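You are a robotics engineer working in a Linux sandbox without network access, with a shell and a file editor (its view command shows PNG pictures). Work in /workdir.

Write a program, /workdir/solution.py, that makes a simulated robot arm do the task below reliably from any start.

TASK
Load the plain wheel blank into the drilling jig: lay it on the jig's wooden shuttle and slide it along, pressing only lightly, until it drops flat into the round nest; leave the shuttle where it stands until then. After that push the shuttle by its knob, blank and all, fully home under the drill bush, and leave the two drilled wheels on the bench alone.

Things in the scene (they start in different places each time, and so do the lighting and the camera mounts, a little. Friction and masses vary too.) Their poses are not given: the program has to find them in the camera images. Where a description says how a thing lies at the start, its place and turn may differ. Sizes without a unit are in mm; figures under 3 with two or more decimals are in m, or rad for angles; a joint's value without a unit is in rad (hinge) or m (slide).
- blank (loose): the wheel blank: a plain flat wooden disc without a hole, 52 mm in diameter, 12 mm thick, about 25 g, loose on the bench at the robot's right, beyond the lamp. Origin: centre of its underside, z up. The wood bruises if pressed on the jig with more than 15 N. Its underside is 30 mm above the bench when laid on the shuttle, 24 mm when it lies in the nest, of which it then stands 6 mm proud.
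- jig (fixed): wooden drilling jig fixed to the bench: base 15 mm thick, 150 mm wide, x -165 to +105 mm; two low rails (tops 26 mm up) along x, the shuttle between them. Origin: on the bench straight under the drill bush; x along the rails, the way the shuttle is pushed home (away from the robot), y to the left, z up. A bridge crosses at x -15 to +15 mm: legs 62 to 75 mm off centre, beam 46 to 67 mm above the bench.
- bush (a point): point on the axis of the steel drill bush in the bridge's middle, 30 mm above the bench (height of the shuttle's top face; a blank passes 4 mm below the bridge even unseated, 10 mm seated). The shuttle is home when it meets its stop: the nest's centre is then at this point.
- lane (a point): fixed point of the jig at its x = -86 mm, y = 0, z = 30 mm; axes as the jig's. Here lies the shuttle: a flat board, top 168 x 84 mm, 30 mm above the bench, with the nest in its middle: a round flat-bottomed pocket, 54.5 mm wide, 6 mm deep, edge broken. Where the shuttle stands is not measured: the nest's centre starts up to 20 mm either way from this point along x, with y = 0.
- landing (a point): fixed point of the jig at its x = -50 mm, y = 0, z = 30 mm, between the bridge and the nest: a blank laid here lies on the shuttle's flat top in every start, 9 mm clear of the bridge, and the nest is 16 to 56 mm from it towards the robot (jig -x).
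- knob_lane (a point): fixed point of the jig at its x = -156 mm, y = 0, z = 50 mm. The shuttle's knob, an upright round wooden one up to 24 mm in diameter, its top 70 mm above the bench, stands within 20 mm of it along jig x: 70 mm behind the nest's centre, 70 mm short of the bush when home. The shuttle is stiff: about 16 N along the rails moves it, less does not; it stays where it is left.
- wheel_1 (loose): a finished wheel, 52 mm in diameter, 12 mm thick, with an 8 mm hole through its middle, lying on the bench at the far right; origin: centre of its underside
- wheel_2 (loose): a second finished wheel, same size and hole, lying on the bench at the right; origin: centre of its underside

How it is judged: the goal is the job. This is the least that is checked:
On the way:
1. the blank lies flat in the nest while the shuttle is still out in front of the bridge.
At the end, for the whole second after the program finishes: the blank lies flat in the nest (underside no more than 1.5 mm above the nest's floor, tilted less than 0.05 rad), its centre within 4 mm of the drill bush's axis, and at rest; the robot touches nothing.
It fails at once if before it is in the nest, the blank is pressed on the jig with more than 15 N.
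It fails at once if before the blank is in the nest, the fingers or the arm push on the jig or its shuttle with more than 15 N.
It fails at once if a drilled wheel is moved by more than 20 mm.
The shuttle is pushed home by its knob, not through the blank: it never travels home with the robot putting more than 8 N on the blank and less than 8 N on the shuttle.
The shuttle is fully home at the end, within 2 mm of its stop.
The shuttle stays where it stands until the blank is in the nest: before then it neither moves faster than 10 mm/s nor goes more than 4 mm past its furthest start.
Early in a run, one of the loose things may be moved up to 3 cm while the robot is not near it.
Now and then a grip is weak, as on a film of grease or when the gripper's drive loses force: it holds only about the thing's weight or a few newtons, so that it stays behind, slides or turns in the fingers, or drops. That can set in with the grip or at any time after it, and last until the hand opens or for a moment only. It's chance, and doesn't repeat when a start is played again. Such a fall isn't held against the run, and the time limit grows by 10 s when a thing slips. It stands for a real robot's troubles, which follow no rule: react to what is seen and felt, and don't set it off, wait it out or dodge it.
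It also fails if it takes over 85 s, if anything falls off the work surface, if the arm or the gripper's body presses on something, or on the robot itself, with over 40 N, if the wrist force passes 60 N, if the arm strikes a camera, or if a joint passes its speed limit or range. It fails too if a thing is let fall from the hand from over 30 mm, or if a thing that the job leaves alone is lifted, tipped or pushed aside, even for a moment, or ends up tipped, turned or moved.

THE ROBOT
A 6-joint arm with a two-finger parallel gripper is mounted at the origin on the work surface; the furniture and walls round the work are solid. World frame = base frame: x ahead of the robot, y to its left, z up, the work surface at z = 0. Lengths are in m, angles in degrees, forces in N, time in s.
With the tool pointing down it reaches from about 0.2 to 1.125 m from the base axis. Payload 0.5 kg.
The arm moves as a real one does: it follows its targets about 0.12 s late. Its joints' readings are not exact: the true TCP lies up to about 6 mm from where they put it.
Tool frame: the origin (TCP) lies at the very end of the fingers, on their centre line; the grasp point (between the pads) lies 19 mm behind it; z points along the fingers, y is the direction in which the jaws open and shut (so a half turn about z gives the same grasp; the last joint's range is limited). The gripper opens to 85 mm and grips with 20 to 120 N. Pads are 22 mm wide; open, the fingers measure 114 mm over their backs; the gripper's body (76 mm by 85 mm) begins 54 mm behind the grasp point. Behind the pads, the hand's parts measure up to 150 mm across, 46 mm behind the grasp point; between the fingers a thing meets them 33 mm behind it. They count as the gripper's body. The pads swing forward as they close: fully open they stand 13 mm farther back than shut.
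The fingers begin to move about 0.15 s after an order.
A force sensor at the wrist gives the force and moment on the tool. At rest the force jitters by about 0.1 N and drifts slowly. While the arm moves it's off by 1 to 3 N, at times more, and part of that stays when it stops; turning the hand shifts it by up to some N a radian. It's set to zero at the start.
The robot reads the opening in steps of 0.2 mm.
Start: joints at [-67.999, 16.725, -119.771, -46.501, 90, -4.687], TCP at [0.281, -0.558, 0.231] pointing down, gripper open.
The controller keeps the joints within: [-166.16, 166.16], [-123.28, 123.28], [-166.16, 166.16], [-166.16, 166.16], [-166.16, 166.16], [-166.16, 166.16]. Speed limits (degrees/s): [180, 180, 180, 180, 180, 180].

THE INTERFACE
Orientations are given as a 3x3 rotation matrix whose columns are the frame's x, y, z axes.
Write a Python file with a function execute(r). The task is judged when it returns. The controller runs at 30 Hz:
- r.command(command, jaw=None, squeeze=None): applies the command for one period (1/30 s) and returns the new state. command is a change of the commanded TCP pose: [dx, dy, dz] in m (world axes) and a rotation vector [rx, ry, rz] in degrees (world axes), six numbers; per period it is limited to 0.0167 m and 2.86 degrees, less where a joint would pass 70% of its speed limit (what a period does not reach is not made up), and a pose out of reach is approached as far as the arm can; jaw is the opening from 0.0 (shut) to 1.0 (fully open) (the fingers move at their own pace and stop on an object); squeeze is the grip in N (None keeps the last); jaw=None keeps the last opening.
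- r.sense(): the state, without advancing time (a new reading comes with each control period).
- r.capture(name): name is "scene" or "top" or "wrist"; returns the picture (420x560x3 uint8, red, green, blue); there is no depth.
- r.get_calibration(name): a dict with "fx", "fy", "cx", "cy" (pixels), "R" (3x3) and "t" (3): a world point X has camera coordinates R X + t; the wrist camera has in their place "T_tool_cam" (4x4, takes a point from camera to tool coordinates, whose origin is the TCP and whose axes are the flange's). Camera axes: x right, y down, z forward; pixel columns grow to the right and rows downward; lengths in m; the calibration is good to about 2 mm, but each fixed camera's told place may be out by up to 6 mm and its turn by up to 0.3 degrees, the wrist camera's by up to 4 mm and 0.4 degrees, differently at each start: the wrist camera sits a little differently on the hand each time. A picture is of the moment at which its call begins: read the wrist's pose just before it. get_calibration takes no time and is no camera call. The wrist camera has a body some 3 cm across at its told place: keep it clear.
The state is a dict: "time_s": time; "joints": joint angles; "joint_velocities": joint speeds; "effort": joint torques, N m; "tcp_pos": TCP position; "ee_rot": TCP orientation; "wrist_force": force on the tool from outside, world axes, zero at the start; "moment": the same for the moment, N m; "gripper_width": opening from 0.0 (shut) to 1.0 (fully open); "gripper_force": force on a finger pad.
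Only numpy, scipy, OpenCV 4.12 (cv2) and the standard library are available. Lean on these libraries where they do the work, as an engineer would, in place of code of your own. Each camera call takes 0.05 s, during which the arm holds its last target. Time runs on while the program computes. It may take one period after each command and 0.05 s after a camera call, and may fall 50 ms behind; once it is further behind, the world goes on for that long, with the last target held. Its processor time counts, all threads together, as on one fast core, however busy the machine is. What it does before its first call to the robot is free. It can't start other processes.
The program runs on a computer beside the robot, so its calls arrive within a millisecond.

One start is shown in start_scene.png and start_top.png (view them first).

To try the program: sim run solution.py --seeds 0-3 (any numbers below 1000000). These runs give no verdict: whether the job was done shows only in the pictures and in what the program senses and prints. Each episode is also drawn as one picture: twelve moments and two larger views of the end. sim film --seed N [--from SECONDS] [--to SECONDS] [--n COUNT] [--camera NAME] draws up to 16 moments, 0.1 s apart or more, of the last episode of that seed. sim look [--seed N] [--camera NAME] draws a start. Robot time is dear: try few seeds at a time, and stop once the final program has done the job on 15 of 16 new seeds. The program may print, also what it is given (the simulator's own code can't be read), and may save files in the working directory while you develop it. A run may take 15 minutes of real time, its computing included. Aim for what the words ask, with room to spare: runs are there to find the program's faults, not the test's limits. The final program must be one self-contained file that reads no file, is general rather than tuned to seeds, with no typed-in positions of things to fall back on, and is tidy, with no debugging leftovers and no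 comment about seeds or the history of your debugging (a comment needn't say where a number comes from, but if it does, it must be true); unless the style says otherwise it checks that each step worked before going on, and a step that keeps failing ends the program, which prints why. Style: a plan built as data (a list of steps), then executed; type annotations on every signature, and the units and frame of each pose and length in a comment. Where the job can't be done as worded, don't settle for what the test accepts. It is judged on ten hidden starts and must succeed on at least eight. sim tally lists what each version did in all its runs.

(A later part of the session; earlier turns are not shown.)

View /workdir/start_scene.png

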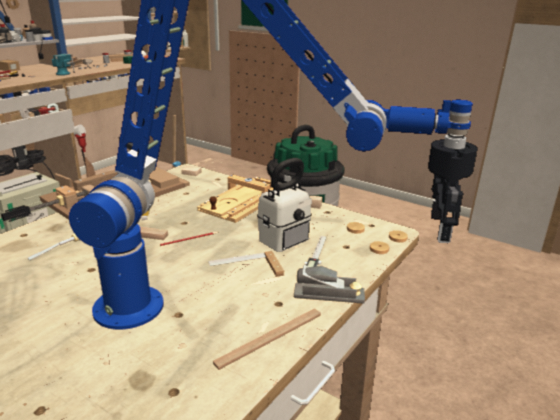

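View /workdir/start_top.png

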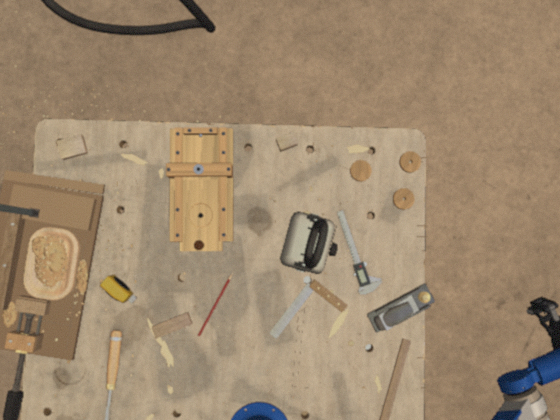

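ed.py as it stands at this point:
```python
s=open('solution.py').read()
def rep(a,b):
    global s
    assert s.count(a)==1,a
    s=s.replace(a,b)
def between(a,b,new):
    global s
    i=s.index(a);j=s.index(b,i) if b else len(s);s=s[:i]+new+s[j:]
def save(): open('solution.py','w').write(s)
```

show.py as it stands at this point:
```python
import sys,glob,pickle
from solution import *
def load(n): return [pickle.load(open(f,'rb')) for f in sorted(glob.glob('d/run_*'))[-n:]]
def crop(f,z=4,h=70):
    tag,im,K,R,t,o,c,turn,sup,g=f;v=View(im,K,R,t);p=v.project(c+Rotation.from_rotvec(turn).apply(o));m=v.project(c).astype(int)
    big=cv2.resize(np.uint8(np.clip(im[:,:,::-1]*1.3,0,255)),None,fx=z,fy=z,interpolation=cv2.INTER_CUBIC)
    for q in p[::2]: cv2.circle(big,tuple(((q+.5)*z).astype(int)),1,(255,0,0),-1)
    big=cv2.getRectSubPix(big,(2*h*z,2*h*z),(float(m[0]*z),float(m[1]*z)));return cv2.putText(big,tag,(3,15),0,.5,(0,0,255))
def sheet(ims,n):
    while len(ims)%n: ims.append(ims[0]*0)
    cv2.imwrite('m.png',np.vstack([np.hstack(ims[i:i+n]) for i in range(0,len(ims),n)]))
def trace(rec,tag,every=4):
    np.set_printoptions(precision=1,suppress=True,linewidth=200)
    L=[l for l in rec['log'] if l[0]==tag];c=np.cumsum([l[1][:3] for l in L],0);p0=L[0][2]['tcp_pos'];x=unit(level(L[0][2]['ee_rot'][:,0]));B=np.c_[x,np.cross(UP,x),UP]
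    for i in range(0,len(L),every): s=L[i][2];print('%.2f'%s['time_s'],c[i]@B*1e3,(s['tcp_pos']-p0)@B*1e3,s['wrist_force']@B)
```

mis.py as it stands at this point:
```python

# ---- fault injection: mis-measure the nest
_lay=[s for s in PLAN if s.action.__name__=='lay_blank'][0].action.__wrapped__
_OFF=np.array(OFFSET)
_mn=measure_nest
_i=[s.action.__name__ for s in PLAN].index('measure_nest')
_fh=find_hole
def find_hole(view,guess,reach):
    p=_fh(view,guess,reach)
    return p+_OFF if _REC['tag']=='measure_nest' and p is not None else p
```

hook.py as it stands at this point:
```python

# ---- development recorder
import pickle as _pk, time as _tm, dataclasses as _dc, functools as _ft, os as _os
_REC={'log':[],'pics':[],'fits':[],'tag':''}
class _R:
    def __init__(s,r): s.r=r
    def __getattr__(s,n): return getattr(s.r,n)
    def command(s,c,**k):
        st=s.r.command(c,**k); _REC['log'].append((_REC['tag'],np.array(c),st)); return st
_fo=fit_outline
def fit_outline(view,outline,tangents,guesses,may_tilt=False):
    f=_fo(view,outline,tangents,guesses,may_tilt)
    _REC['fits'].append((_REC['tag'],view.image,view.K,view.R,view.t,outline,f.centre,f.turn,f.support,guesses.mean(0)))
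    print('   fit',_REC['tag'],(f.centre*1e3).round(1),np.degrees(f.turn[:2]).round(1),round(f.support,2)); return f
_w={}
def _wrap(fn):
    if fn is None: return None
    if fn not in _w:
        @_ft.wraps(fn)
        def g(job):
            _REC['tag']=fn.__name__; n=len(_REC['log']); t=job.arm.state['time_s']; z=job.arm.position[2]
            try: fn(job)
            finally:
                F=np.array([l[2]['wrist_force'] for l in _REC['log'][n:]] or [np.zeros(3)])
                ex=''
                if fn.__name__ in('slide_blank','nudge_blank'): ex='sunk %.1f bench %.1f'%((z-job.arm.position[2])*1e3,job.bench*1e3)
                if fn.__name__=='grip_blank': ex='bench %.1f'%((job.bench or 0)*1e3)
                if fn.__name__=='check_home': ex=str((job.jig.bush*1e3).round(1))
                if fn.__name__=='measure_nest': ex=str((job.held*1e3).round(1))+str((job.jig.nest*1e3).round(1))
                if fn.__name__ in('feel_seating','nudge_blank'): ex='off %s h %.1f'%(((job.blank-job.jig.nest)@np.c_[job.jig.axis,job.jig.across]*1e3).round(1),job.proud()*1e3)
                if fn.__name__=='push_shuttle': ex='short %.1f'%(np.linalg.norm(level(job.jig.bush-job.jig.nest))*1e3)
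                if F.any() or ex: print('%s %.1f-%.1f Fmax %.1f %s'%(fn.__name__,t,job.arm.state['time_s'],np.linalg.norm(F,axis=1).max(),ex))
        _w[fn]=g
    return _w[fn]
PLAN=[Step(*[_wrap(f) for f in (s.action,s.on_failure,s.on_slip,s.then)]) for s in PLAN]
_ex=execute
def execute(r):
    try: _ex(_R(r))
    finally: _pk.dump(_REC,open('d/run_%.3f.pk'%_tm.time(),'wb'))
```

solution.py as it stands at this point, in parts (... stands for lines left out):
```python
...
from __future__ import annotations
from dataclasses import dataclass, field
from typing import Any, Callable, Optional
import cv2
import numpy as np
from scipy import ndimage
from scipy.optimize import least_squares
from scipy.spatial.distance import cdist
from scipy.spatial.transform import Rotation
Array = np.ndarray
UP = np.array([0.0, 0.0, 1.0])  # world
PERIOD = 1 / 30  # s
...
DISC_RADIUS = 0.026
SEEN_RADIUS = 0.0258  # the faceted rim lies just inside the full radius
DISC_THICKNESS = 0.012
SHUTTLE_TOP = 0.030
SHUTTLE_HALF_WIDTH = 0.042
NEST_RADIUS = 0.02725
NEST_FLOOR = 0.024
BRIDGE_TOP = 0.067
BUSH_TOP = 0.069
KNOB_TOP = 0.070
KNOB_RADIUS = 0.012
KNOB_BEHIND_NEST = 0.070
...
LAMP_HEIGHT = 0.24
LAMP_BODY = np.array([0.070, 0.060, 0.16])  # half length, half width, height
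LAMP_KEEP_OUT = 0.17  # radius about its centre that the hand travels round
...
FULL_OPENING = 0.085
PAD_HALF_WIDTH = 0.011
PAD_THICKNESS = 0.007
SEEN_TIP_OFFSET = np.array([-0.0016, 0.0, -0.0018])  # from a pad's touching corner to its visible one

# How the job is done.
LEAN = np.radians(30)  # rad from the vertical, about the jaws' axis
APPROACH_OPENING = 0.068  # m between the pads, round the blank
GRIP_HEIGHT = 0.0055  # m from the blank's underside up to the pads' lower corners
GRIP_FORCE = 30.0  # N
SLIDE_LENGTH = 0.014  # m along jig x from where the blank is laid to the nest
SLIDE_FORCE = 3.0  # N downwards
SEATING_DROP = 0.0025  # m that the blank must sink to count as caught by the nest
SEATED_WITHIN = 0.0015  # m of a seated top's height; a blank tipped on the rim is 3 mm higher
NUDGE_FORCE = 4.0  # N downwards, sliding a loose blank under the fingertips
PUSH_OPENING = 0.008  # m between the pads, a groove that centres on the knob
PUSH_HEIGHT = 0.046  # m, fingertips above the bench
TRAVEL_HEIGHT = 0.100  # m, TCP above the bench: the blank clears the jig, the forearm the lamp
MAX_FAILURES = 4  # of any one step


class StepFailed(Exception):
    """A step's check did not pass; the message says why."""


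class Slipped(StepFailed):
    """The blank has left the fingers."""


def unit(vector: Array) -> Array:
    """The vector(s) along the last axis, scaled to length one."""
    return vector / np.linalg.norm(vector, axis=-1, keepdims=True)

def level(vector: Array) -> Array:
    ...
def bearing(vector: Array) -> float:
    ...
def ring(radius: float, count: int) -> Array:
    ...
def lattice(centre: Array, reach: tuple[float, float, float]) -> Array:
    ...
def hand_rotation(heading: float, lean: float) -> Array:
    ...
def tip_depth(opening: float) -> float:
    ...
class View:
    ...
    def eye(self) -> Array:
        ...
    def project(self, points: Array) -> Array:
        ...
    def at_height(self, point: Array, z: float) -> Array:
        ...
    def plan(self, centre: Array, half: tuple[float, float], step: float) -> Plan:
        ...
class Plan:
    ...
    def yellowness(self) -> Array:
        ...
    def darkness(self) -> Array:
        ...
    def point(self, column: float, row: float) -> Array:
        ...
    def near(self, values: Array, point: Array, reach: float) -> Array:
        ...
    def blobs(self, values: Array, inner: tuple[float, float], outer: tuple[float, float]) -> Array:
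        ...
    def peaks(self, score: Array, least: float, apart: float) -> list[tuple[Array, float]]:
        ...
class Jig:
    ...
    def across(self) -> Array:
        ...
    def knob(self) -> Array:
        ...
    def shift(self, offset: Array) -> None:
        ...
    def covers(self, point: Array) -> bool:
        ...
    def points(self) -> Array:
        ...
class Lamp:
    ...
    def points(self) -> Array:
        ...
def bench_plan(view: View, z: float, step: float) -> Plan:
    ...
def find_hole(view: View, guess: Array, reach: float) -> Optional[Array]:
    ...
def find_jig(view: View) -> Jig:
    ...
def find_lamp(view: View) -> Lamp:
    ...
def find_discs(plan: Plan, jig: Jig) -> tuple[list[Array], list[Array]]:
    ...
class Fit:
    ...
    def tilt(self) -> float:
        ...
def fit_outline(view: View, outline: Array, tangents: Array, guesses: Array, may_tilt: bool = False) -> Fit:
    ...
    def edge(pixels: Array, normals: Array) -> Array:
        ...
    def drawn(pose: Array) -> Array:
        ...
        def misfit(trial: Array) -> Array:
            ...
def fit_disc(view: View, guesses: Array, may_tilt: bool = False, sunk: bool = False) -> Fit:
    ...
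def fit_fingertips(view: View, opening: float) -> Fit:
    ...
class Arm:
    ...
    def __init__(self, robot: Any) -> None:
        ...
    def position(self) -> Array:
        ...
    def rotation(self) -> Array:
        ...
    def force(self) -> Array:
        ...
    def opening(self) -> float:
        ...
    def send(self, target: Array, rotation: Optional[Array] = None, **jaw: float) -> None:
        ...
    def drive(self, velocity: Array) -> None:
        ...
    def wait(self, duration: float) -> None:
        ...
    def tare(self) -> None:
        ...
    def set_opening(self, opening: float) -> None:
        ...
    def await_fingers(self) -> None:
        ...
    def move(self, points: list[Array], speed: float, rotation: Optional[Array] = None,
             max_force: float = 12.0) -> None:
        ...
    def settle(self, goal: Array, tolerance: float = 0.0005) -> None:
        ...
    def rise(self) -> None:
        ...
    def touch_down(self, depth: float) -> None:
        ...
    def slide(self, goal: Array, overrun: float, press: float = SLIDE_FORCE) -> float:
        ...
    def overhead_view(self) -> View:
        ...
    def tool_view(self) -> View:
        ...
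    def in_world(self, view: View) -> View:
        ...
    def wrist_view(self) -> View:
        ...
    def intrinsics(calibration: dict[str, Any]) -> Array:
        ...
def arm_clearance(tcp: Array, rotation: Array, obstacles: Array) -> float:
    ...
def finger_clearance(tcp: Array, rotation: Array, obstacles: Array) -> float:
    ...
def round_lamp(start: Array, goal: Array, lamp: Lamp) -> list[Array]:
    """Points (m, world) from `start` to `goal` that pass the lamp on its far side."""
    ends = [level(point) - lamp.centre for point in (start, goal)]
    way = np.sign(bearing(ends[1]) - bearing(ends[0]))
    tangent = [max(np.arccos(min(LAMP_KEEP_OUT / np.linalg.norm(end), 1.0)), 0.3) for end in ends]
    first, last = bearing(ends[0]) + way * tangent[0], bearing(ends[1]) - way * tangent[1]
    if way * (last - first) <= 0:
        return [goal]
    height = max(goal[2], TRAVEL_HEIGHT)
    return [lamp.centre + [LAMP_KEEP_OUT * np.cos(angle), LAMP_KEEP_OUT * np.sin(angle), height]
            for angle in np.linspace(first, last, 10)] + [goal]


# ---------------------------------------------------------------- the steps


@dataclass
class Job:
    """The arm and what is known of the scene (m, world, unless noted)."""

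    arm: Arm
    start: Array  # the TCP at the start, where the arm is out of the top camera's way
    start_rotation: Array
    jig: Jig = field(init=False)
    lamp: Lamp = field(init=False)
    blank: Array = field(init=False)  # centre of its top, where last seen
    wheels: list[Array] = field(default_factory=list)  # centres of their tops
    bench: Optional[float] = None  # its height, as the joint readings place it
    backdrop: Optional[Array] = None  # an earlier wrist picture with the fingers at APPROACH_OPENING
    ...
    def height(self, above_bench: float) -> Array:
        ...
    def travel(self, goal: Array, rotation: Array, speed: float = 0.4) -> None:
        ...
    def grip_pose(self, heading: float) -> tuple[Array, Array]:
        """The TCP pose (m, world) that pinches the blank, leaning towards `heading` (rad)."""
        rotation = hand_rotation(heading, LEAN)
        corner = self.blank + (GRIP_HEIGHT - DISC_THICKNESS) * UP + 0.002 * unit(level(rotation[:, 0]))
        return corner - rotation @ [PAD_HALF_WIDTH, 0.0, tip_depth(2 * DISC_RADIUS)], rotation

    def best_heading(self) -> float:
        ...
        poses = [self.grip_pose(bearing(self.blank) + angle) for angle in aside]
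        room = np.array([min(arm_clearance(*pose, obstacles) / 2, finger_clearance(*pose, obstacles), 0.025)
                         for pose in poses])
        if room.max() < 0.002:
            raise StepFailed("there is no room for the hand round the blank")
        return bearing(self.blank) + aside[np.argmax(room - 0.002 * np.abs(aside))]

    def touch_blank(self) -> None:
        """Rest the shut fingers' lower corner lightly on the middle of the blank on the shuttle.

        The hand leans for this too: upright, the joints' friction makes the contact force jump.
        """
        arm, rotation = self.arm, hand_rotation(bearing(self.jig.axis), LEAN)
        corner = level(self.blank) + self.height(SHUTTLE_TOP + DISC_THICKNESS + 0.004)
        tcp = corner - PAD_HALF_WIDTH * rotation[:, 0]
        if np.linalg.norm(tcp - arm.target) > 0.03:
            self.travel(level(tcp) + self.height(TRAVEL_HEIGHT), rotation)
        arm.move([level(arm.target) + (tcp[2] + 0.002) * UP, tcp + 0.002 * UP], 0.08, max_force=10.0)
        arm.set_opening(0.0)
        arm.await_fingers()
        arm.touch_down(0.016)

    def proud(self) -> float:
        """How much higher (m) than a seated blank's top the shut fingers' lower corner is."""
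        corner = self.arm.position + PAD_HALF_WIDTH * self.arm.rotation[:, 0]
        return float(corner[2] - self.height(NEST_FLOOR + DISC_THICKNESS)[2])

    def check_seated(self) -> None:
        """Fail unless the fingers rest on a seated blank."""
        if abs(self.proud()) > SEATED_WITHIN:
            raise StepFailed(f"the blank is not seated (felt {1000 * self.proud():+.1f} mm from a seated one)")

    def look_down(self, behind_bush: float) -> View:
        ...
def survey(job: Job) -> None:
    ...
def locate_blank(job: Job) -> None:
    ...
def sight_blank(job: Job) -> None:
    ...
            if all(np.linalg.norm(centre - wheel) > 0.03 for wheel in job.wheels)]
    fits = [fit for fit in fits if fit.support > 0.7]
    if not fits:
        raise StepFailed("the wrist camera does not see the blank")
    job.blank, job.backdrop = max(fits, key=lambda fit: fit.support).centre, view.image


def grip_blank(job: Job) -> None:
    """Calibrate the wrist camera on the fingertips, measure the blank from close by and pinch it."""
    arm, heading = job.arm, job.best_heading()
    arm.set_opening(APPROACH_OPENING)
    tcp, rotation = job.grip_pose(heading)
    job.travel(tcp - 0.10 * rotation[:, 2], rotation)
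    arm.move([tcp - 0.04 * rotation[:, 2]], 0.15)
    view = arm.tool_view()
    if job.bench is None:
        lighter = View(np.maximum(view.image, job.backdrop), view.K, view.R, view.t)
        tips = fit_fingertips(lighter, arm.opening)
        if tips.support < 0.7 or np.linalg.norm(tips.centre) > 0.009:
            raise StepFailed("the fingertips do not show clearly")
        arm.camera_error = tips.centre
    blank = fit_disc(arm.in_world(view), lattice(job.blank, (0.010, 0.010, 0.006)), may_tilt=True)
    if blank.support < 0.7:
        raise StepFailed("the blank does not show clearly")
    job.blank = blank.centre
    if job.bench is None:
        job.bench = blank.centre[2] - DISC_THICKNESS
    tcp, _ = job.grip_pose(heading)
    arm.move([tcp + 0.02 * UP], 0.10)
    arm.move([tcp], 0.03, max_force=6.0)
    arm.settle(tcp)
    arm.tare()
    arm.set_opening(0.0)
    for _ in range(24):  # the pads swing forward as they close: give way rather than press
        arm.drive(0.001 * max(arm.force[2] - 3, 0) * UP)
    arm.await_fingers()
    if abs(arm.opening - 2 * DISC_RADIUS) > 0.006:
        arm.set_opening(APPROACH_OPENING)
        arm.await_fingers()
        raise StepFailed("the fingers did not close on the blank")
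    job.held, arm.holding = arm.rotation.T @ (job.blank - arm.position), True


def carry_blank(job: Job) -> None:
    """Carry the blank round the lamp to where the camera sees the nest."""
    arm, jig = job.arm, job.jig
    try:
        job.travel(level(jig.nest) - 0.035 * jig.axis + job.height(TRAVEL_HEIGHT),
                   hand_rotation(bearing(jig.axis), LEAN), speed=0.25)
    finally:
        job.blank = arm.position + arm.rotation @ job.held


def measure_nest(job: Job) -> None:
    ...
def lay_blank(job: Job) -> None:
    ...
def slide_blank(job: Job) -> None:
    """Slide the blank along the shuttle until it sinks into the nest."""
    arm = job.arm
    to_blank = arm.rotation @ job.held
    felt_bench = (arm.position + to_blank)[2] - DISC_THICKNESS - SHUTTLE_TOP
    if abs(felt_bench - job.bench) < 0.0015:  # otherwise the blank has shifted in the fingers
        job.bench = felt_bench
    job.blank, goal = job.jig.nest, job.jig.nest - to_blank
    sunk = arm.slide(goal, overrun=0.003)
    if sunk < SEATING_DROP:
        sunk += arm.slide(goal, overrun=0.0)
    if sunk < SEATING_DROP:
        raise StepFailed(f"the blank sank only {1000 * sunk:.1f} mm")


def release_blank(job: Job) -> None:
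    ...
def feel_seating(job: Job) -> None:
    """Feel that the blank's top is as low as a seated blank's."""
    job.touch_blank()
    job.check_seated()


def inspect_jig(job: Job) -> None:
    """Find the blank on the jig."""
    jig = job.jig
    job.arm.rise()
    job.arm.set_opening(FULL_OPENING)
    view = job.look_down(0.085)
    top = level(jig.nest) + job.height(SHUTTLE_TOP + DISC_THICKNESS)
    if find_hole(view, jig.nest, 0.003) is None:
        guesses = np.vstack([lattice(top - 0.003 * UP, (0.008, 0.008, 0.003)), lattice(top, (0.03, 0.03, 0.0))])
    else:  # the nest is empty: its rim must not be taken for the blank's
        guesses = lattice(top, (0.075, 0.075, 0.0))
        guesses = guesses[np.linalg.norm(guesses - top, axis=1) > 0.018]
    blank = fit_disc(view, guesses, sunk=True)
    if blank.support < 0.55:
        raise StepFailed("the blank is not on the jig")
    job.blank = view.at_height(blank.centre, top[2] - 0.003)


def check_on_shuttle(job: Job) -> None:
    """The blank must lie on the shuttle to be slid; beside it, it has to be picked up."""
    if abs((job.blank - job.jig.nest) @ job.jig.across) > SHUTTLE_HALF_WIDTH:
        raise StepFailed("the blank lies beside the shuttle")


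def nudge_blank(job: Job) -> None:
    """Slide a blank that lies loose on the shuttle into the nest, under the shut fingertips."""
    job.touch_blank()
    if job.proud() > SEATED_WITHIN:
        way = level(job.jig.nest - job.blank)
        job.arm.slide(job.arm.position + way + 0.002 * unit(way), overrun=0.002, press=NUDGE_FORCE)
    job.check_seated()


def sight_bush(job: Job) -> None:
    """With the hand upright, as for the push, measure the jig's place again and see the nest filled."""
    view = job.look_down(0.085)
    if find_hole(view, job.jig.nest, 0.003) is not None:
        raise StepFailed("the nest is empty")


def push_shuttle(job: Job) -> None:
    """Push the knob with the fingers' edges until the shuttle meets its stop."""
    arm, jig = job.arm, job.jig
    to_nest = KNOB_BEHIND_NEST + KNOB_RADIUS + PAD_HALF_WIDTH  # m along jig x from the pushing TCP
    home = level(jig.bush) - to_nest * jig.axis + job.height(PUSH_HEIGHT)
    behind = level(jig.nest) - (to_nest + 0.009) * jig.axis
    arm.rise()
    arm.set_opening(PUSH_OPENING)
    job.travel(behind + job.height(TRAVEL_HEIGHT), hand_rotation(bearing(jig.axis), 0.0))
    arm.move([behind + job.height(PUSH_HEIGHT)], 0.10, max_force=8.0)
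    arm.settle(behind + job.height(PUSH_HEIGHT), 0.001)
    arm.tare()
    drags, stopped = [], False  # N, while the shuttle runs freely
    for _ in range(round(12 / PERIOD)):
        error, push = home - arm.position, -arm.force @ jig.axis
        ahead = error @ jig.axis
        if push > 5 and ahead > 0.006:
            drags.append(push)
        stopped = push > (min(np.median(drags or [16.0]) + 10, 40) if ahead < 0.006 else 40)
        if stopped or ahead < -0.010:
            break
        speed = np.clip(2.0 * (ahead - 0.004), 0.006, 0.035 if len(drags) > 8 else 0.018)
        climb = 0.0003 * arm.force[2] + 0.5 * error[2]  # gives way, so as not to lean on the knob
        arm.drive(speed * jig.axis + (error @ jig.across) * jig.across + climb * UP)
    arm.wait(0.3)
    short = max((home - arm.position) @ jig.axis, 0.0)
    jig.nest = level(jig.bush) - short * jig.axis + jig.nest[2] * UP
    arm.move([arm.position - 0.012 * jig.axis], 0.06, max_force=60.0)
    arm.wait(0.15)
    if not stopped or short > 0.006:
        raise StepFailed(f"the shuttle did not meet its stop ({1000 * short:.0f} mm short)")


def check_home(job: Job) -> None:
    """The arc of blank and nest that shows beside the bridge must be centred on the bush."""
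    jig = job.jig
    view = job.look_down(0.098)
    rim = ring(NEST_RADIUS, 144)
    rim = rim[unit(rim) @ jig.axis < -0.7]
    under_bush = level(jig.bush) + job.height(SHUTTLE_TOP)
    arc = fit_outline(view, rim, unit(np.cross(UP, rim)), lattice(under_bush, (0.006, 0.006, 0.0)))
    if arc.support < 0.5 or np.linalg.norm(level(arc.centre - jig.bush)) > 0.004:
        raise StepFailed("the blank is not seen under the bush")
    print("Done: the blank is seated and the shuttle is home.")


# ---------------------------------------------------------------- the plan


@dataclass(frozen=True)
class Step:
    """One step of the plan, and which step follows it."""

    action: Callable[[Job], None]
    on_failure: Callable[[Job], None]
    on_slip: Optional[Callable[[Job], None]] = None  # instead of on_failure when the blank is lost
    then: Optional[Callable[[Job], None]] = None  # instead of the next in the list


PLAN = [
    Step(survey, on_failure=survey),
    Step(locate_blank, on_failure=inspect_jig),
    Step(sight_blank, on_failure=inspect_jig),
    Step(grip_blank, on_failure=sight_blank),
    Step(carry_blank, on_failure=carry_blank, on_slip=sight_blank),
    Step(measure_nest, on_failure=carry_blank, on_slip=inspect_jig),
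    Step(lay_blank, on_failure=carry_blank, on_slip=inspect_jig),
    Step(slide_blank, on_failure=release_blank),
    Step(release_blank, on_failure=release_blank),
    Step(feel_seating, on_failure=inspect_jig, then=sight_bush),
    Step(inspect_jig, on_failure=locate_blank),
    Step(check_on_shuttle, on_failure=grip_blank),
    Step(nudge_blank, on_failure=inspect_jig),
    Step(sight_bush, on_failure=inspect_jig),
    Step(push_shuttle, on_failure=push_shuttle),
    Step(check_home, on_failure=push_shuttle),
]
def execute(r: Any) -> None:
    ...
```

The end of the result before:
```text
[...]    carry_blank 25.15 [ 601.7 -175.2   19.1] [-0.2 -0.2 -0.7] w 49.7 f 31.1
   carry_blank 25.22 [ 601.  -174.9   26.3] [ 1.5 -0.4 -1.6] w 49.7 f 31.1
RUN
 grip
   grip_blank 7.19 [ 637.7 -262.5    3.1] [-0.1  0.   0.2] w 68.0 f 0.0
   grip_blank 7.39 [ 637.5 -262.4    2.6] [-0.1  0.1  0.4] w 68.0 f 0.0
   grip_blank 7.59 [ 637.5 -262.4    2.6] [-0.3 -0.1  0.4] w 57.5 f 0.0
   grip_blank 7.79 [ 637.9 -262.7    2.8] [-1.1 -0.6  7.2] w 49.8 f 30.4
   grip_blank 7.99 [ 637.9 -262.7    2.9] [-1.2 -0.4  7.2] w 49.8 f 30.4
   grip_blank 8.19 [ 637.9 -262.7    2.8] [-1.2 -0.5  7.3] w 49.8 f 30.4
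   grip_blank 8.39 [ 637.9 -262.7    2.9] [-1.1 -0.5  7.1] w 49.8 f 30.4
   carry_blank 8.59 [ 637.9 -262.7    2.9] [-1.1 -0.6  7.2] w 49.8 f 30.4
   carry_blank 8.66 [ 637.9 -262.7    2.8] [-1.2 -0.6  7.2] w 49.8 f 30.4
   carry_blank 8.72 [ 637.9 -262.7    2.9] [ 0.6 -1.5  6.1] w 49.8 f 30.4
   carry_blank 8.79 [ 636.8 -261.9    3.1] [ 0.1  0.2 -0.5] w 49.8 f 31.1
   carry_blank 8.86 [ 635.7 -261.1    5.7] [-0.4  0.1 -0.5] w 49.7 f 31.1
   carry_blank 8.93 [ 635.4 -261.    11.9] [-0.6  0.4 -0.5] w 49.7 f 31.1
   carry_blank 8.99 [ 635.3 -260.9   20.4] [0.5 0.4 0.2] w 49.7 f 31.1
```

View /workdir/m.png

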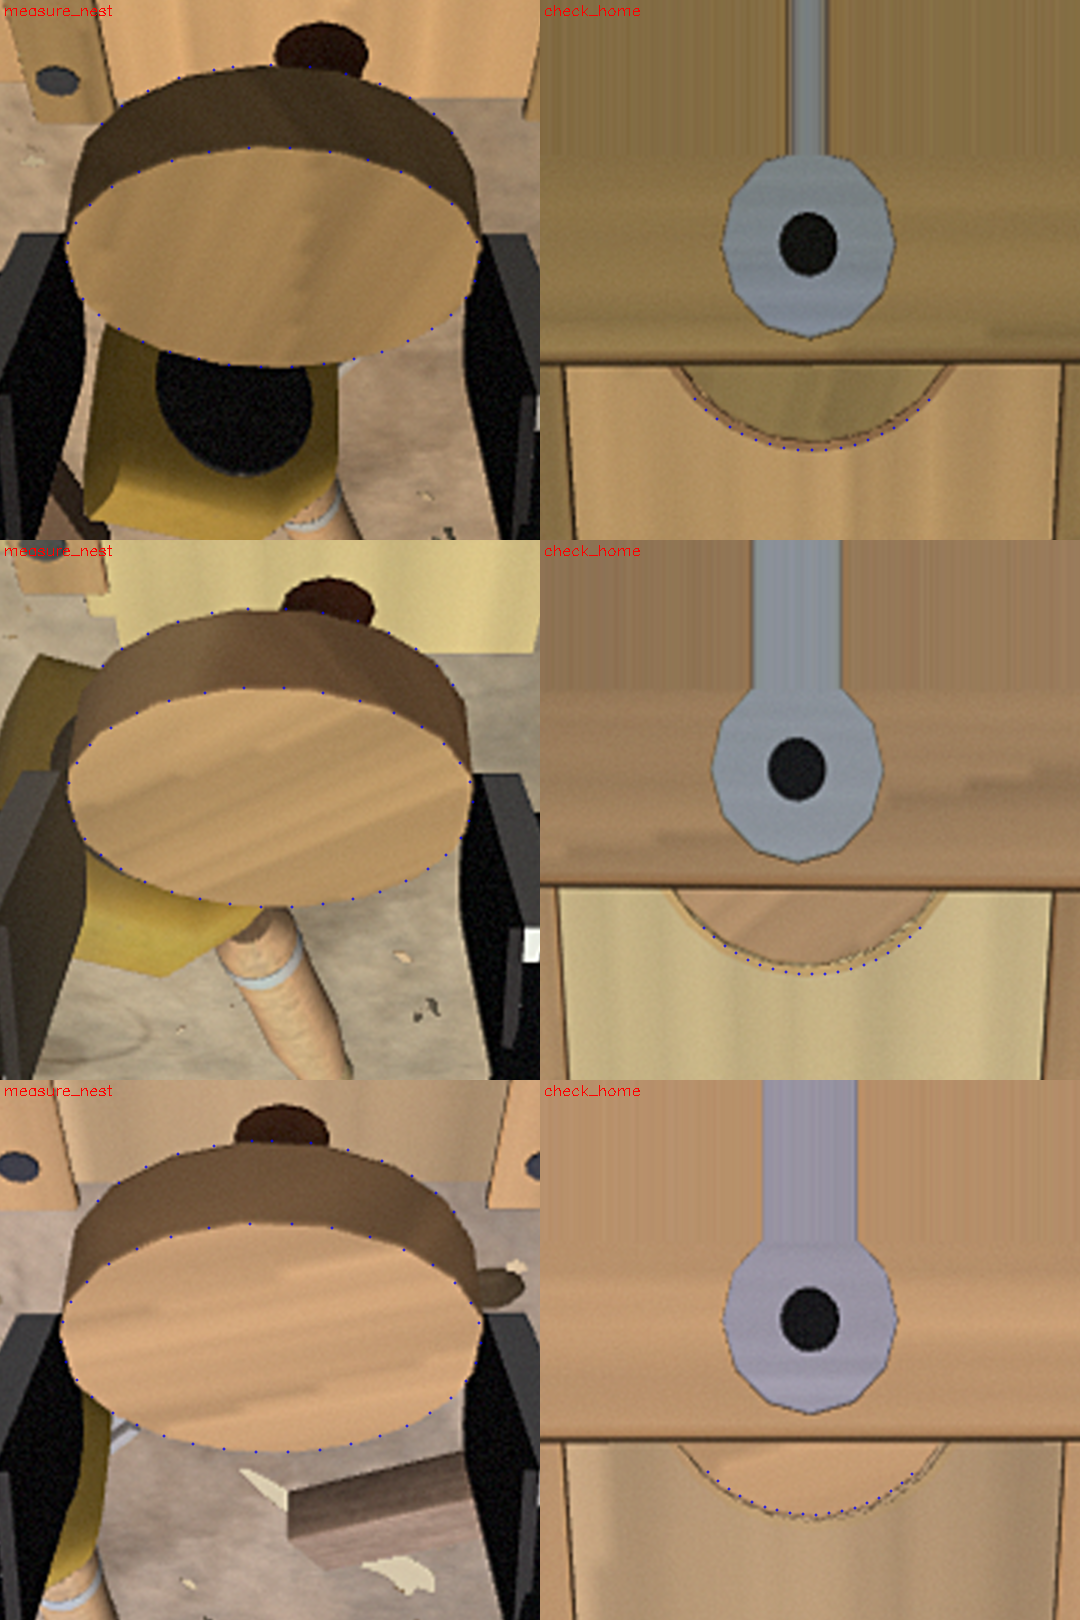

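```bash
cd /workdir; python3 - <<'E'
from ed import *
rep("GRIP_HEIGHT = 0.0055","GRIP_HEIGHT = 0.005")
rep("+ 0.002 * unit(level(rotation[:, 0]))","+ 0.001 * unit(level(rotation[:, 0]))")
rep('''def grip_blank(job: Job) -> None:
    """Calibrate the wrist camera on the fingertips, measure the blank from close by and pinch it."""''','''def reach_blank(job: Job) -> None:
    """Calibrate the wrist camera on the fingertips, measure the blank from close by and straddle it."""''')
between("    arm.settle(tcp)\n    arm.tare()","def carry_blank",'''    arm.settle(tcp)


def grip_blank(job: Job) -> None:
    """Pinch the blank; let go again unless the opening and the force show a sound grip."""
    arm = job.arm
    arm.tare()
    arm.set_opening(0.0)
    for _ in range(21):  # the pads swing forward as they close: give way rather than press
        arm.drive(0.001 * max(arm.force[2] - 4, 0) * UP)
    arm.await_fingers()
    missed = abs(arm.opening - 2 * DISC_RADIUS) > 0.006
    if missed or arm.state["gripper_force"] < GRIP_FORCE / 3:
        release_blank(job)
        raise StepFailed("the fingers did not close on the blank") if missed else Slipped("the grip is weak")
    job.held, arm.holding = arm.rotation.T @ (job.blank - arm.position), True


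''')
rep('"""The blank has left the fingers."""','"""The fingers do not hold the blank."""')
rep("# instead of on_failure when the blank is lost","# instead of on_failure when the grip gives way")
between("    job.blank, goal = job.jig.nest","    if sunk < SEATING_DROP:\n        raise",'''    job.blank = job.jig.nest
    sunk = arm.slide(job.jig.nest - to_blank, overrun=0.001)
''')
rep("    Step(grip_blank, on_failure=sight_blank),\n","    Step(reach_blank, on_failure=sight_blank),\n    Step(grip_blank, on_failure=sight_blank, on_slip=grip_blank),\n")
rep("Step(check_on_shuttle, on_failure=grip_blank)","Step(check_on_shuttle, on_failure=reach_blank)")
rep("look_down(0.098)","look_down(0.092)")
rep("MAX_FAILURES = 4","MAX_FAILURES = 5")
save()
E
cat > drop.py <<'E'

# ---- fault injection: let go once
_dropped=[]
_send=Arm.send
def _s(self,target,rotation=None,**jaw):
    p=self.position
    if self.holding and not _dropped and (COND):
        _dropped.append(1); print('DROP at',(p*1e3).round())
        z=np.zeros(6)
        for _ in range(6): self.robot.command(z,jaw=0.75)
        for _ in range(6): self.robot.command(z)
        self.robot.command(z,jaw=0.0)
    _send(self,target,rotation,**jaw)
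Arm.send=_s
E
t(){ (cat solution.py hook.py; sed "s/COND/$2/" drop.py) > devd.py; sim run devd.py --seeds $1 | grep -v '1 run'; }
t 0 "_REC['tag']=='measure_nest'"; t 3 "p[1]>0.0"; t 9 "p[1]>0.135"
```

```text
seed 0: ran (38.11 s, 0.62 s of it while the program computed)
  peaks (forces smoothed over 0.04 s; joint_speed as a share of its limit): {'wrist_N': 32.04, 'joint_speed': 0.4}
  printed:
    locate_blank 0.0-0.3 Fmax 0.1 
       fit sight_blank [ 656.8 -218.2    8.9] [0. 0.] 0.97
    sight_blank 0.3-3.0 Fmax 3.0 
       fit reach_blank [-1.7  0.9 -1.8] [0. 0.] 1.0
       fit reach_blank [ 657.1 -217.6    6.6] [0.7 0.6] 0.97
    reach_blank 3.0-7.6 Fmax 1.9 
    grip_blank 7.6-8.9 Fmax 2.7 bench -5.4
    carry_blank 8.9-12.9 Fmax 2.8 
    DROP at [467. 207.  96.]
    measure_nest 12.9-13.6 Fmax 0.9 [ 5.3 -0.8 -6.9][499.2 198.7  24. ]
    13.6 s, measure_nest: the blank slipped out of the fingers
       fit inspect_jig [476.2 205.   38. ] [0. 0.] 0.97
    inspect_jig 13.6-14.8 Fmax 1.9 
    nudge_blank 14.8-25.1 Fmax 5.4 off [-23.    2.6] h 1.3
    sight_bush 25.1-26.9 Fmax 5.6 
    push_shuttle 26.9-35.6 Fmax 32.8 short 0.0
       fit check_home [565.1 175.   35.7] [0. 0.] 1.0
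    Done: the blank is seated and the shuttle is home.
    check_home 35.6-36.8 Fmax 2.1 [565.8 174.6  63.6]
seed 0 drawn, picture: /workdir/pics/film_32_0.png
seed 3: ran (75.93 s, 0.33 s of it while the program computed)
  peaks (forces smoothed over 0.04 s; joint_speed as a share of its limit): {'wrist_N': 9.74, 'joint_speed': 0.42}
  printed:
    locate_blank 0.0-0.2 Fmax 0.2 
       fit sight_blank [ 652.6 -107.8    8.6] [0. 0.] 0.98
    sight_blank 0.2-3.1 Fmax 3.4 
       fit reach_blank [ 0.7 -0.3 -2.1] [0. 0.] 1.0
       fit reach_blank [ 650.  -107.8    7.1] [0.4 0.6] 1.0
    reach_blank 3.1-7.8 Fmax 1.6 
    grip_blank 7.8-9.1 Fmax 3.3 bench -4.9
    DROP at [573.   1. 101.]
    carry_blank 9.1-11.9 Fmax 2.9 
    11.9 s, carry_blank: the blank slipped out of the fingers
       fit sight_blank [554.3  26.6   7.2] [0. 0.] 1.0
    sight_blank 11.9-12.8 Fmax 2.5 
       fit reach_blank [553.9  26.4   7.8] [0.1 0.8] 1.0
    reach_blank 12.8-16.8 Fmax 2.0 
    grip_blank 16.8-18.1 Fmax 9.7 bench -4.9
    carry_blank 18.1-20.5 Fmax 6.4 
       fit measure_nest [414.  202.1 101.1] [0.2 0.6] 1.0
    measure_nest 20.5-20.8 Fmax 0.6 [ 6.4  0.  -9.2][437.2 206.6  19.1]
    lay_blank 20.8-24.7 Fmax 3.0 
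    slide_blank 24.7-29.3 Fmax 4.1 sunk 4.6 bench -3.6
    release_blank 29.3-29.8 Fmax 4.3 
    feel_seating 29.8-35.4 Fmax 2.8 off [0. 0.] h -0.2
    sight_bush 35.4-37.3 Fmax 2.8 
    37.3 s, sight_bush: the nest is empty
       fit inspect_jig [437.8 206.3  32. ] [0. 0.] 0.9
    inspect_jig 37.3-37.8 Fmax 0.5 
    nudge_blank 37.8-44.9 Fmax 2.9 off [0.2 0.1] h -0.2
    sight_bush 44.9-46.7 Fmax 2.9 
    46.7 s, sight_bush: the nest is empty
       fit inspect_jig [437.2 206.1  32. ] [0. 0.] 0.89
    inspect_jig 46.7-47.1 Fmax 0.4 
    nudge_blank 47.1-54.1 Fmax 2.9 off [-0.4 -0.1] h -0.2
    sight_bush 54.1-56.0 Fmax 2.8 
    56.0 s, sight_bush: the nest is empty
       fit inspect_jig [437.2 206.1  31.9] [0. 0.] 0.89
    inspect_jig 56.0-56.4 Fmax 0.5 
    nudge_blank 56.4-63.5 Fmax 3.0 off [-0.4 -0.1] h -0.2
    sight_bush 63.5-65.3 Fmax 2.9 
    65.3 s, sight_bush: the nest is empty
       fit inspect_jig [437.3 206.   32.2] [0. 0.] 0.89
    inspect_jig 65.3-65.7 Fmax 0.6 
    nudge_blank 65.7-72.8 Fmax 2.9 off [-0.4 -0.2] h -0.2
    sight_bush 72.8-74.6 Fmax 3.0 
    74.6 s, sight_bush: the nest is empty
    Giving up: sight_bush failed 5 times.
seed 3 drawn, picture: /workdir/pics/film_33_3.png
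seed 9: ran (56.12 s, 0.6 s of it while the program computed)
  peaks (forces smoothed over 0.04 s; joint_speed as a share of its limit): {'wrist_N': 32.2, 'joint_speed': 0.45}
  printed:
    locate_blank 0.0-0.3 Fmax 0.1 
       fit sight_blank [ 619.3 -128.2    7.4] [0. 0.] 0.98
    sight_blank 0.3-3.0 Fmax 3.3 
       fit reach_blank [ 0.6  1.2 -1.8] [0. 0.] 0.95
       fit reach_blank [ 618.  -126.7    7.2] [0.2 0.1] 0.97
    reach_blank 3.0-7.6 Fmax 1.9 
    grip_blank 7.6-8.9 Fmax 3.7 bench -4.8
    DROP at [475. 139.  98.]
    carry_blank 8.9-12.5 Fmax 3.1 
    12.5 s, carry_blank: the blank slipped out of the fingers
    12.5 s, sight_blank: the blank is over the jig
       fit inspect_jig [377.  278.5  38. ] [0. 0.] 0.42
    inspect_jig 12.5-13.7 Fmax 2.2 
    13.7 s, inspect_jig: the blank is not on the jig
    locate_blank 13.7-17.8 Fmax 3.6 
       fit sight_blank [520.2  73.5   6.7] [0. 0.] 0.99
    sight_blank 17.8-21.4 Fmax 4.7 
       fit reach_blank [520.   75.    7.6] [0.2 0.2] 0.99
    reach_blank 21.4-25.4 Fmax 2.3 
    grip_blank 25.4-26.7 Fmax 10.8 bench -4.8
    carry_blank 26.7-28.7 Fmax 10.0 
       fit measure_nest [427.6 205.1 101.4] [-0.1  0.1] 0.99
    measure_nest 28.7-29.0 Fmax 1.3 [ 6.6 -0.  -9.4][449.3 209.9  19.2]
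    lay_blank 29.0-32.9 Fmax 2.7 
    slide_blank 32.9-37.0 Fmax 4.2 sunk 4.4 bench -3.8
    release_blank 37.0-37.5 Fmax 4.9 
    feel_seating 37.5-43.0 Fmax 2.6 off [0. 0.] h -0.1
    sight_bush 43.0-44.9 Fmax 2.6 
    push_shuttle 44.9-53.6 Fmax 32.5 short 0.0
       fit check_home [527.9 223.   32.2] [0. 0.] 1.0
    Done: the blank is seated and the shuttle is home.
    check_home 53.6-54.8 Fmax 2.4 [527.5 222.8  65.2]
seed 9 drawn, picture: /workdir/pics/film_34_9.png
```

```bash
cd /workdir; python3 -c "
from show import *
R=load(3)
fs=[f for f in R[1]['fits'] if f[0]=='inspect_jig'][:1]+[f for f in R[0]['fits'] if f[0] in('inspect_jig','check_home')]+[f for f in R[2]['fits'] if f[0]=='inspect_jig']
sheet([crop(f,2,120) for f in fs],4)
for f,z in ((fs[0],.020),(fs[3],0.02)):
  v=View(*f[1:5]);p=v.plan(np.r_[f[9][:2],z],(.013,.013),.0004);print(p.blobs(p.darkness,(0,.003),(.007,.01)).max())
for r in R:
  f=[f for f in r['fits'] if f[0]=='check_home']
  if f: f=f[0];p=View(*f[1:5]).plan(np.r_[f[9][:2],.065],(.013,.013),.0004);print('bush',p.blobs(p.darkness,(0,.003),(.007,.01)).max())
"
```

View /workdir/m.png

View /workdir/pics/film_32_0.png

```text
0.056586724
0.8536286
bush 1.6117496
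bush 0.96533847
```

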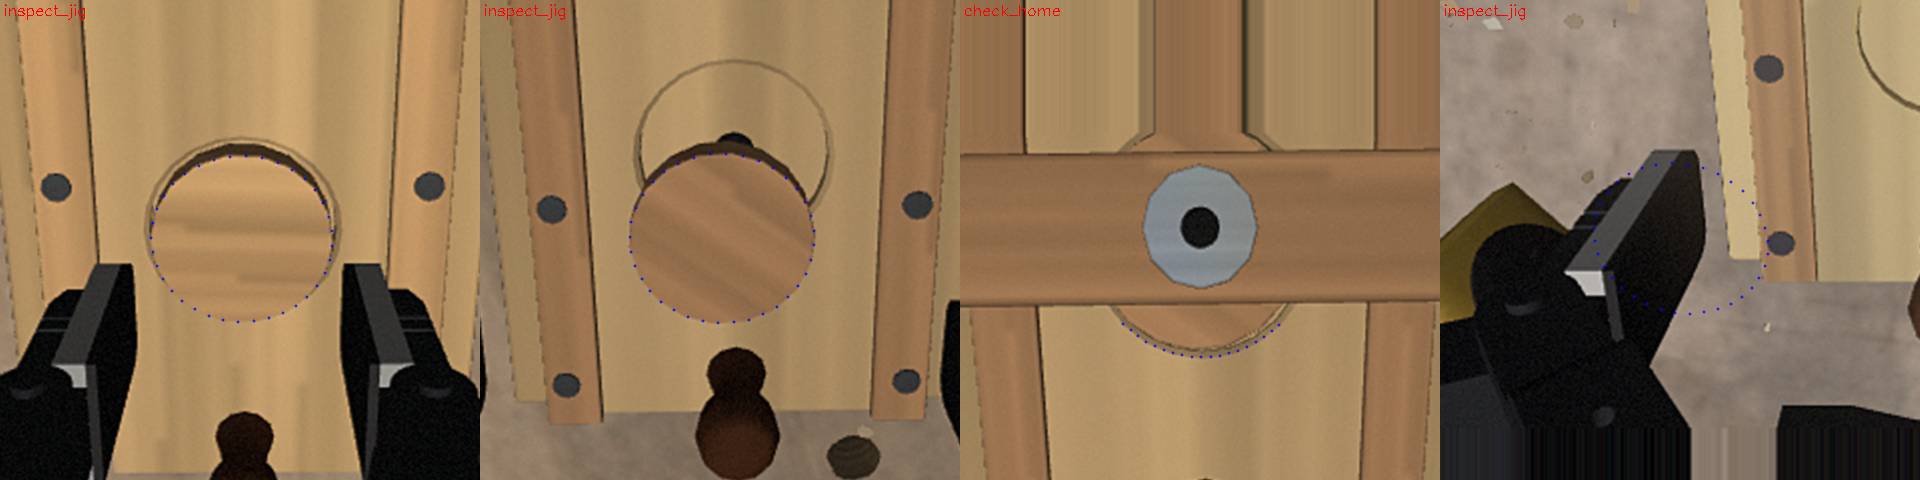

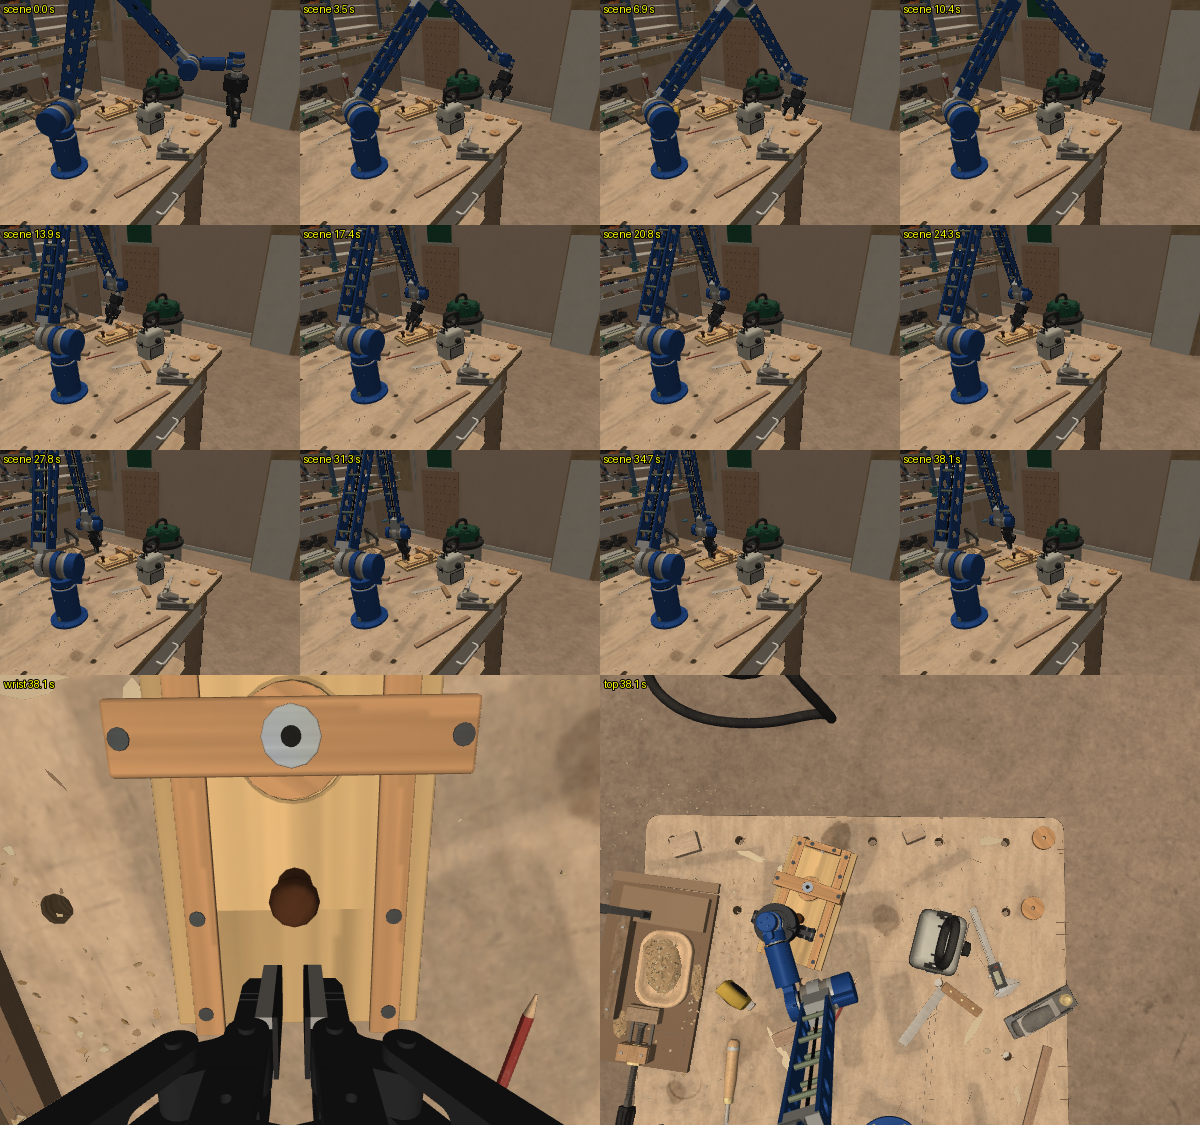

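```bash
cd /workdir; python3 - <<'E'
from ed import *
between("    def touch_blank","    def check_seated",'''    def touch(self, point: Array, highest: float) -> None:
        """Rest the shut fingers' lower corner lightly on the jig over `point` (m, world).

        `highest` (m above the bench) is the most that the surface there can be. The hand leans
        for this too: upright, the joints' friction makes the contact force jump.
        """
        arm, rotation = self.arm, hand_rotation(bearing(self.jig.axis), LEAN)
        tcp = level(point) + self.height(highest + 0.005) - PAD_HALF_WIDTH * rotation[:, 0]
        if np.linalg.norm(tcp - arm.target) > 0.03:
            arm.rise()
            arm.set_opening(0.0)
            self.travel(level(tcp) + self.height(TRAVEL_HEIGHT), rotation)
        arm.move([level(arm.target) + tcp[2] * UP, tcp], 0.08, max_force=10.0)
        arm.set_opening(0.0)
        arm.await_fingers()
        arm.touch_down(0.016)

    def felt_height(self) -> float:
        """The height (m) above the bench of the shut fingers' lower corner."""
        return float((self.arm.position + PAD_HALF_WIDTH * self.arm.rotation[:, 0])[2] - self.bench)

    def proud(self) -> float:
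        """How much higher (m) than a seated blank's top the shut fingers rest."""
        return self.felt_height() - NEST_FLOOR - DISC_THICKNESS

''')
s_=None
import ed
ed.s=ed.s.replace("job.touch_blank()","job.touch(job.blank, SHUTTLE_TOP + DISC_THICKNESS)")
rep("    backdrop: Optional","    shuttle_felt: bool = False  # whether `bench` comes from a fingertip on the shuttle\n    backdrop: Optional")
rep("abs(felt_bench - job.bench) < 0.0015","abs(felt_bench - job.bench) < 0.0025")
rep("def nudge_blank",'''def feel_shuttle(job: Job) -> None:
    """Feel the bare shuttle once, on the side away from the blank, as the reference for seating."""
    if job.shuttle_felt:
        return
    jig = job.jig
    side = -np.copysign(0.031, (job.blank - jig.nest) @ jig.across)
    job.touch(jig.nest - 0.043 * jig.axis + side * jig.across, SHUTTLE_TOP)
    error = job.felt_height() - SHUTTLE_TOP
    if abs(error) > 0.004:
        raise StepFailed(f"the shuttle's top is felt {1000 * error:+.1f} mm from where it should be")
    job.bench, job.shuttle_felt = job.bench + error, True


def nudge_blank''')
between("def sight_bush","def push_shuttle",'''def sight_bush(job: Job) -> None:
    """Measure the jig's place again with the hand upright, as it is for the push."""
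    job.look_down(0.085)


''')
rep("    Step(nudge_blank,","    Step(feel_shuttle, on_failure=inspect_jig),\n    Step(nudge_blank,")
rep("Step(sight_bush, on_failure=inspect_jig)","Step(sight_bush, on_failure=sight_bush)")
rep("    job.arm.set_opening(FULL_OPENING)\n","    job.arm.set_opening(FULL_OPENING)\n    job.arm.await_fingers()\n")
rep("blank.support < 0.55","blank.support < 0.65")
rep("GRIP_FORCE = 30.0","GRIP_FORCE = 25.0")
save()
E
sed -i "s/if fn.__name__=='grip_blank'/if fn.__name__ in('grip_blank','feel_shuttle')/" hook.py
t(){ (cat solution.py hook.py; sed "s/COND/$2/" drop.py) > devd.py; sim run devd.py --seeds $1 | grep -v '1 run'; }
t 3 "_REC['tag']=='measure_nest'"; t 8 "p[1]>0.22";  t 5 "_REC['tag']=='lay_blank' and p[2]<0.06"
```

```text
seed 3: ran (44.04 s, 0.33 s of it while the program computed)
  peaks (forces smoothed over 0.04 s; joint_speed as a share of its limit): {'wrist_N': 33.06, 'joint_speed': 0.42}
  printed:
    locate_blank 0.0-0.2 Fmax 0.1 
       fit sight_blank [ 652.5 -107.8    8.6] [0. 0.] 0.98
    sight_blank 0.2-3.0 Fmax 2.9 
       fit reach_blank [ 0.7 -0.3 -2.1] [0. 0.] 1.0
       fit reach_blank [ 650.  -107.8    7.1] [0.4 0.6] 1.0
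    reach_blank 3.0-7.7 Fmax 1.7 
    grip_blank 7.7-9.0 Fmax 2.4 bench -4.9
    carry_blank 9.0-12.5 Fmax 2.4 
    DROP at [405. 200.  96.]
    measure_nest 12.5-13.2 Fmax 0.9 [ 5.4 -0.3 -7.2][438.4 204.   24. ]
    13.2 s, measure_nest: the blank slipped out of the fingers
       fit inspect_jig [414.6 201.7  38.6] [0. 0.] 0.97
    inspect_jig 13.2-15.2 Fmax 1.7 
    feel_shuttle 15.2-19.8 Fmax 2.9 bench -3.7
    nudge_blank 19.8-30.2 Fmax 6.8 off [-27.5  -3.3] h -0.2
    sight_bush 30.2-32.1 Fmax 4.9 
    push_shuttle 32.1-41.5 Fmax 33.5 short 0.0
       fit check_home [542.4 209.3  39.3] [0. 0.] 0.92
    Done: the blank is seated and the shuttle is home.
    check_home 41.5-42.7 Fmax 1.8 [541.5 211.2  65.3]
seed 3 drawn, picture: /workdir/pics/film_35_3.png
seed 8: ran (43.14 s, 0.49 s of it while the program computed)
  peaks (forces smoothed over 0.04 s; joint_speed as a share of its limit): {'wrist_N': 32.13, 'joint_speed': 0.44}
  printed:
    locate_blank 0.0-0.2 Fmax 0.1 
       fit sight_blank [ 493.7 -281.4    8.8] [0. 0.] 1.0
       fit sight_blank [ 359.7 -154.9   21.1] [0. 0.] 0.59
    sight_blank 0.2-2.0 Fmax 4.2 
       fit reach_blank [-0.4 -1.8 -1.6] [0. 0.] 0.93
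       fit reach_blank [ 493.4 -280.9    7.5] [0.5 0.4] 0.99
    reach_blank 2.0-6.2 Fmax 1.8 
    grip_blank 6.2-7.5 Fmax 9.0 bench -4.5
    DROP at [472. 222.  96.]
    carry_blank 7.5-12.8 Fmax 8.7 
    12.8 s, carry_blank: the blank slipped out of the fingers
    12.8 s, sight_blank: the blank is over the jig
       fit inspect_jig [477.9 231.6  37.8] [0. 0.] 0.97
    inspect_jig 12.8-14.8 Fmax 2.1 
    feel_shuttle 14.8-19.6 Fmax 2.9 bench -4.0
    nudge_blank 19.6-30.1 Fmax 7.4 off [-21.6 -16.8] h -0.2
    sight_bush 30.1-31.9 Fmax 4.6 
    push_shuttle 31.9-40.6 Fmax 31.7 short 0.0
       fit check_home [564.1 262.6  35. ] [0. 0.] 1.0
    Done: the blank is seated and the shuttle is home.
    check_home 40.6-41.8 Fmax 2.1 [565.  263.1  65. ]
seed 8 drawn, picture: /workdir/pics/film_36_8.png
seed 5: ran (56.21 s, 1.89 s of it while the program computed)
  peaks (forces smoothed over 0.04 s; joint_speed as a share of its limit): {'wrist_N': 13.5, 'joint_speed': 0.44}
  printed:
    locate_blank 0.0-0.2 Fmax 0.2 
       fit sight_blank [ 638.7 -126.7    4.4] [0. 0.] 0.98
    sight_blank 0.2-3.0 Fmax 3.4 
       fit reach_blank [3.3 0.6 1. ] [0. 0.] 0.97
       fit reach_blank [ 635.9 -125.4    7.1] [0.3 0.5] 0.98
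    reach_blank 3.0-7.7 Fmax 2.4 
    grip_blank 7.7-9.0 Fmax 1.8 bench -4.9
    carry_blank 9.0-12.2 Fmax 2.3 
       fit measure_nest [461.5 163.7 100.4] [0.2 0.4] 0.96
    measure_nest 12.2-12.5 Fmax 0.7 [ 5.7  0.1 -8. ][484.3 158.5  19.1]
    DROP at [462. 161.  60.]
    lay_blank 12.5-14.5 Fmax 1.4 
    14.5 s, lay_blank: the blank slipped out of the fingers
       fit inspect_jig [424.7  81.1  23.6] [0. 0.] 0.65
    inspect_jig 14.5-17.2 Fmax 15.1 
    17.2 s, check_on_shuttle: the blank lies beside the shuttle
       fit reach_blank [411.2  97.1  32.2] [0.5 6.2] 0.37
    reach_blank 17.2-19.3 Fmax 2.6 
    19.3 s, reach_blank: the blank does not show clearly
    sight_blank 19.3-20.5 Fmax 2.1 
    20.5 s, sight_blank: the wrist camera does not see the blank
       fit inspect_jig [436.1  88.5  35. ] [0. 0.] 0.61
    inspect_jig 20.5-22.3 Fmax 2.6 
    22.3 s, inspect_jig: the blank is not on the jig
    locate_blank 22.3-26.1 Fmax 4.0 
    26.1 s, locate_blank: no plain disc lies on the bench
       fit inspect_jig [436.6  89.5  38.9] [0. 0.] 0.5
    inspect_jig 26.1-30.4 Fmax 4.2 
    30.4 s, inspect_jig: the blank is not on the jig
    locate_blank 30.4-34.2 Fmax 3.4 
    34.2 s, locate_blank: no plain disc lies on the bench
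       fit inspect_jig [436.2  89.3  38.2] [0. 0.] 0.47
    inspect_jig 34.2-38.4 Fmax 2.9 
    38.4 s, inspect_jig: the blank is not on the jig
    locate_blank 38.4-42.3 Fmax 3.4 
    42.3 s, locate_blank: no plain disc lies on the bench
       fit inspect_jig [436.9  89.6  39. ] [0. 0.] 0.5
    inspect_jig 42.3-46.5 Fmax 3.5 
    46.5 s, inspect_jig: the blank is not on the jig
    locate_blank 46.5-50.3 Fmax 3.8 
    50.3 s, locate_blank: no plain disc lies on the bench
       fit inspect_jig [436.4  89.5  38.3] [0. 0.] 0.53
    inspect_jig 50.3-54.5 Fmax 3.4 
    54.5 s, inspect_jig: the blank is not on the jig
    Giving up: inspect_jig failed 5 times.
seed 5 drawn, picture: /workdir/pics/film_37_5.png
```

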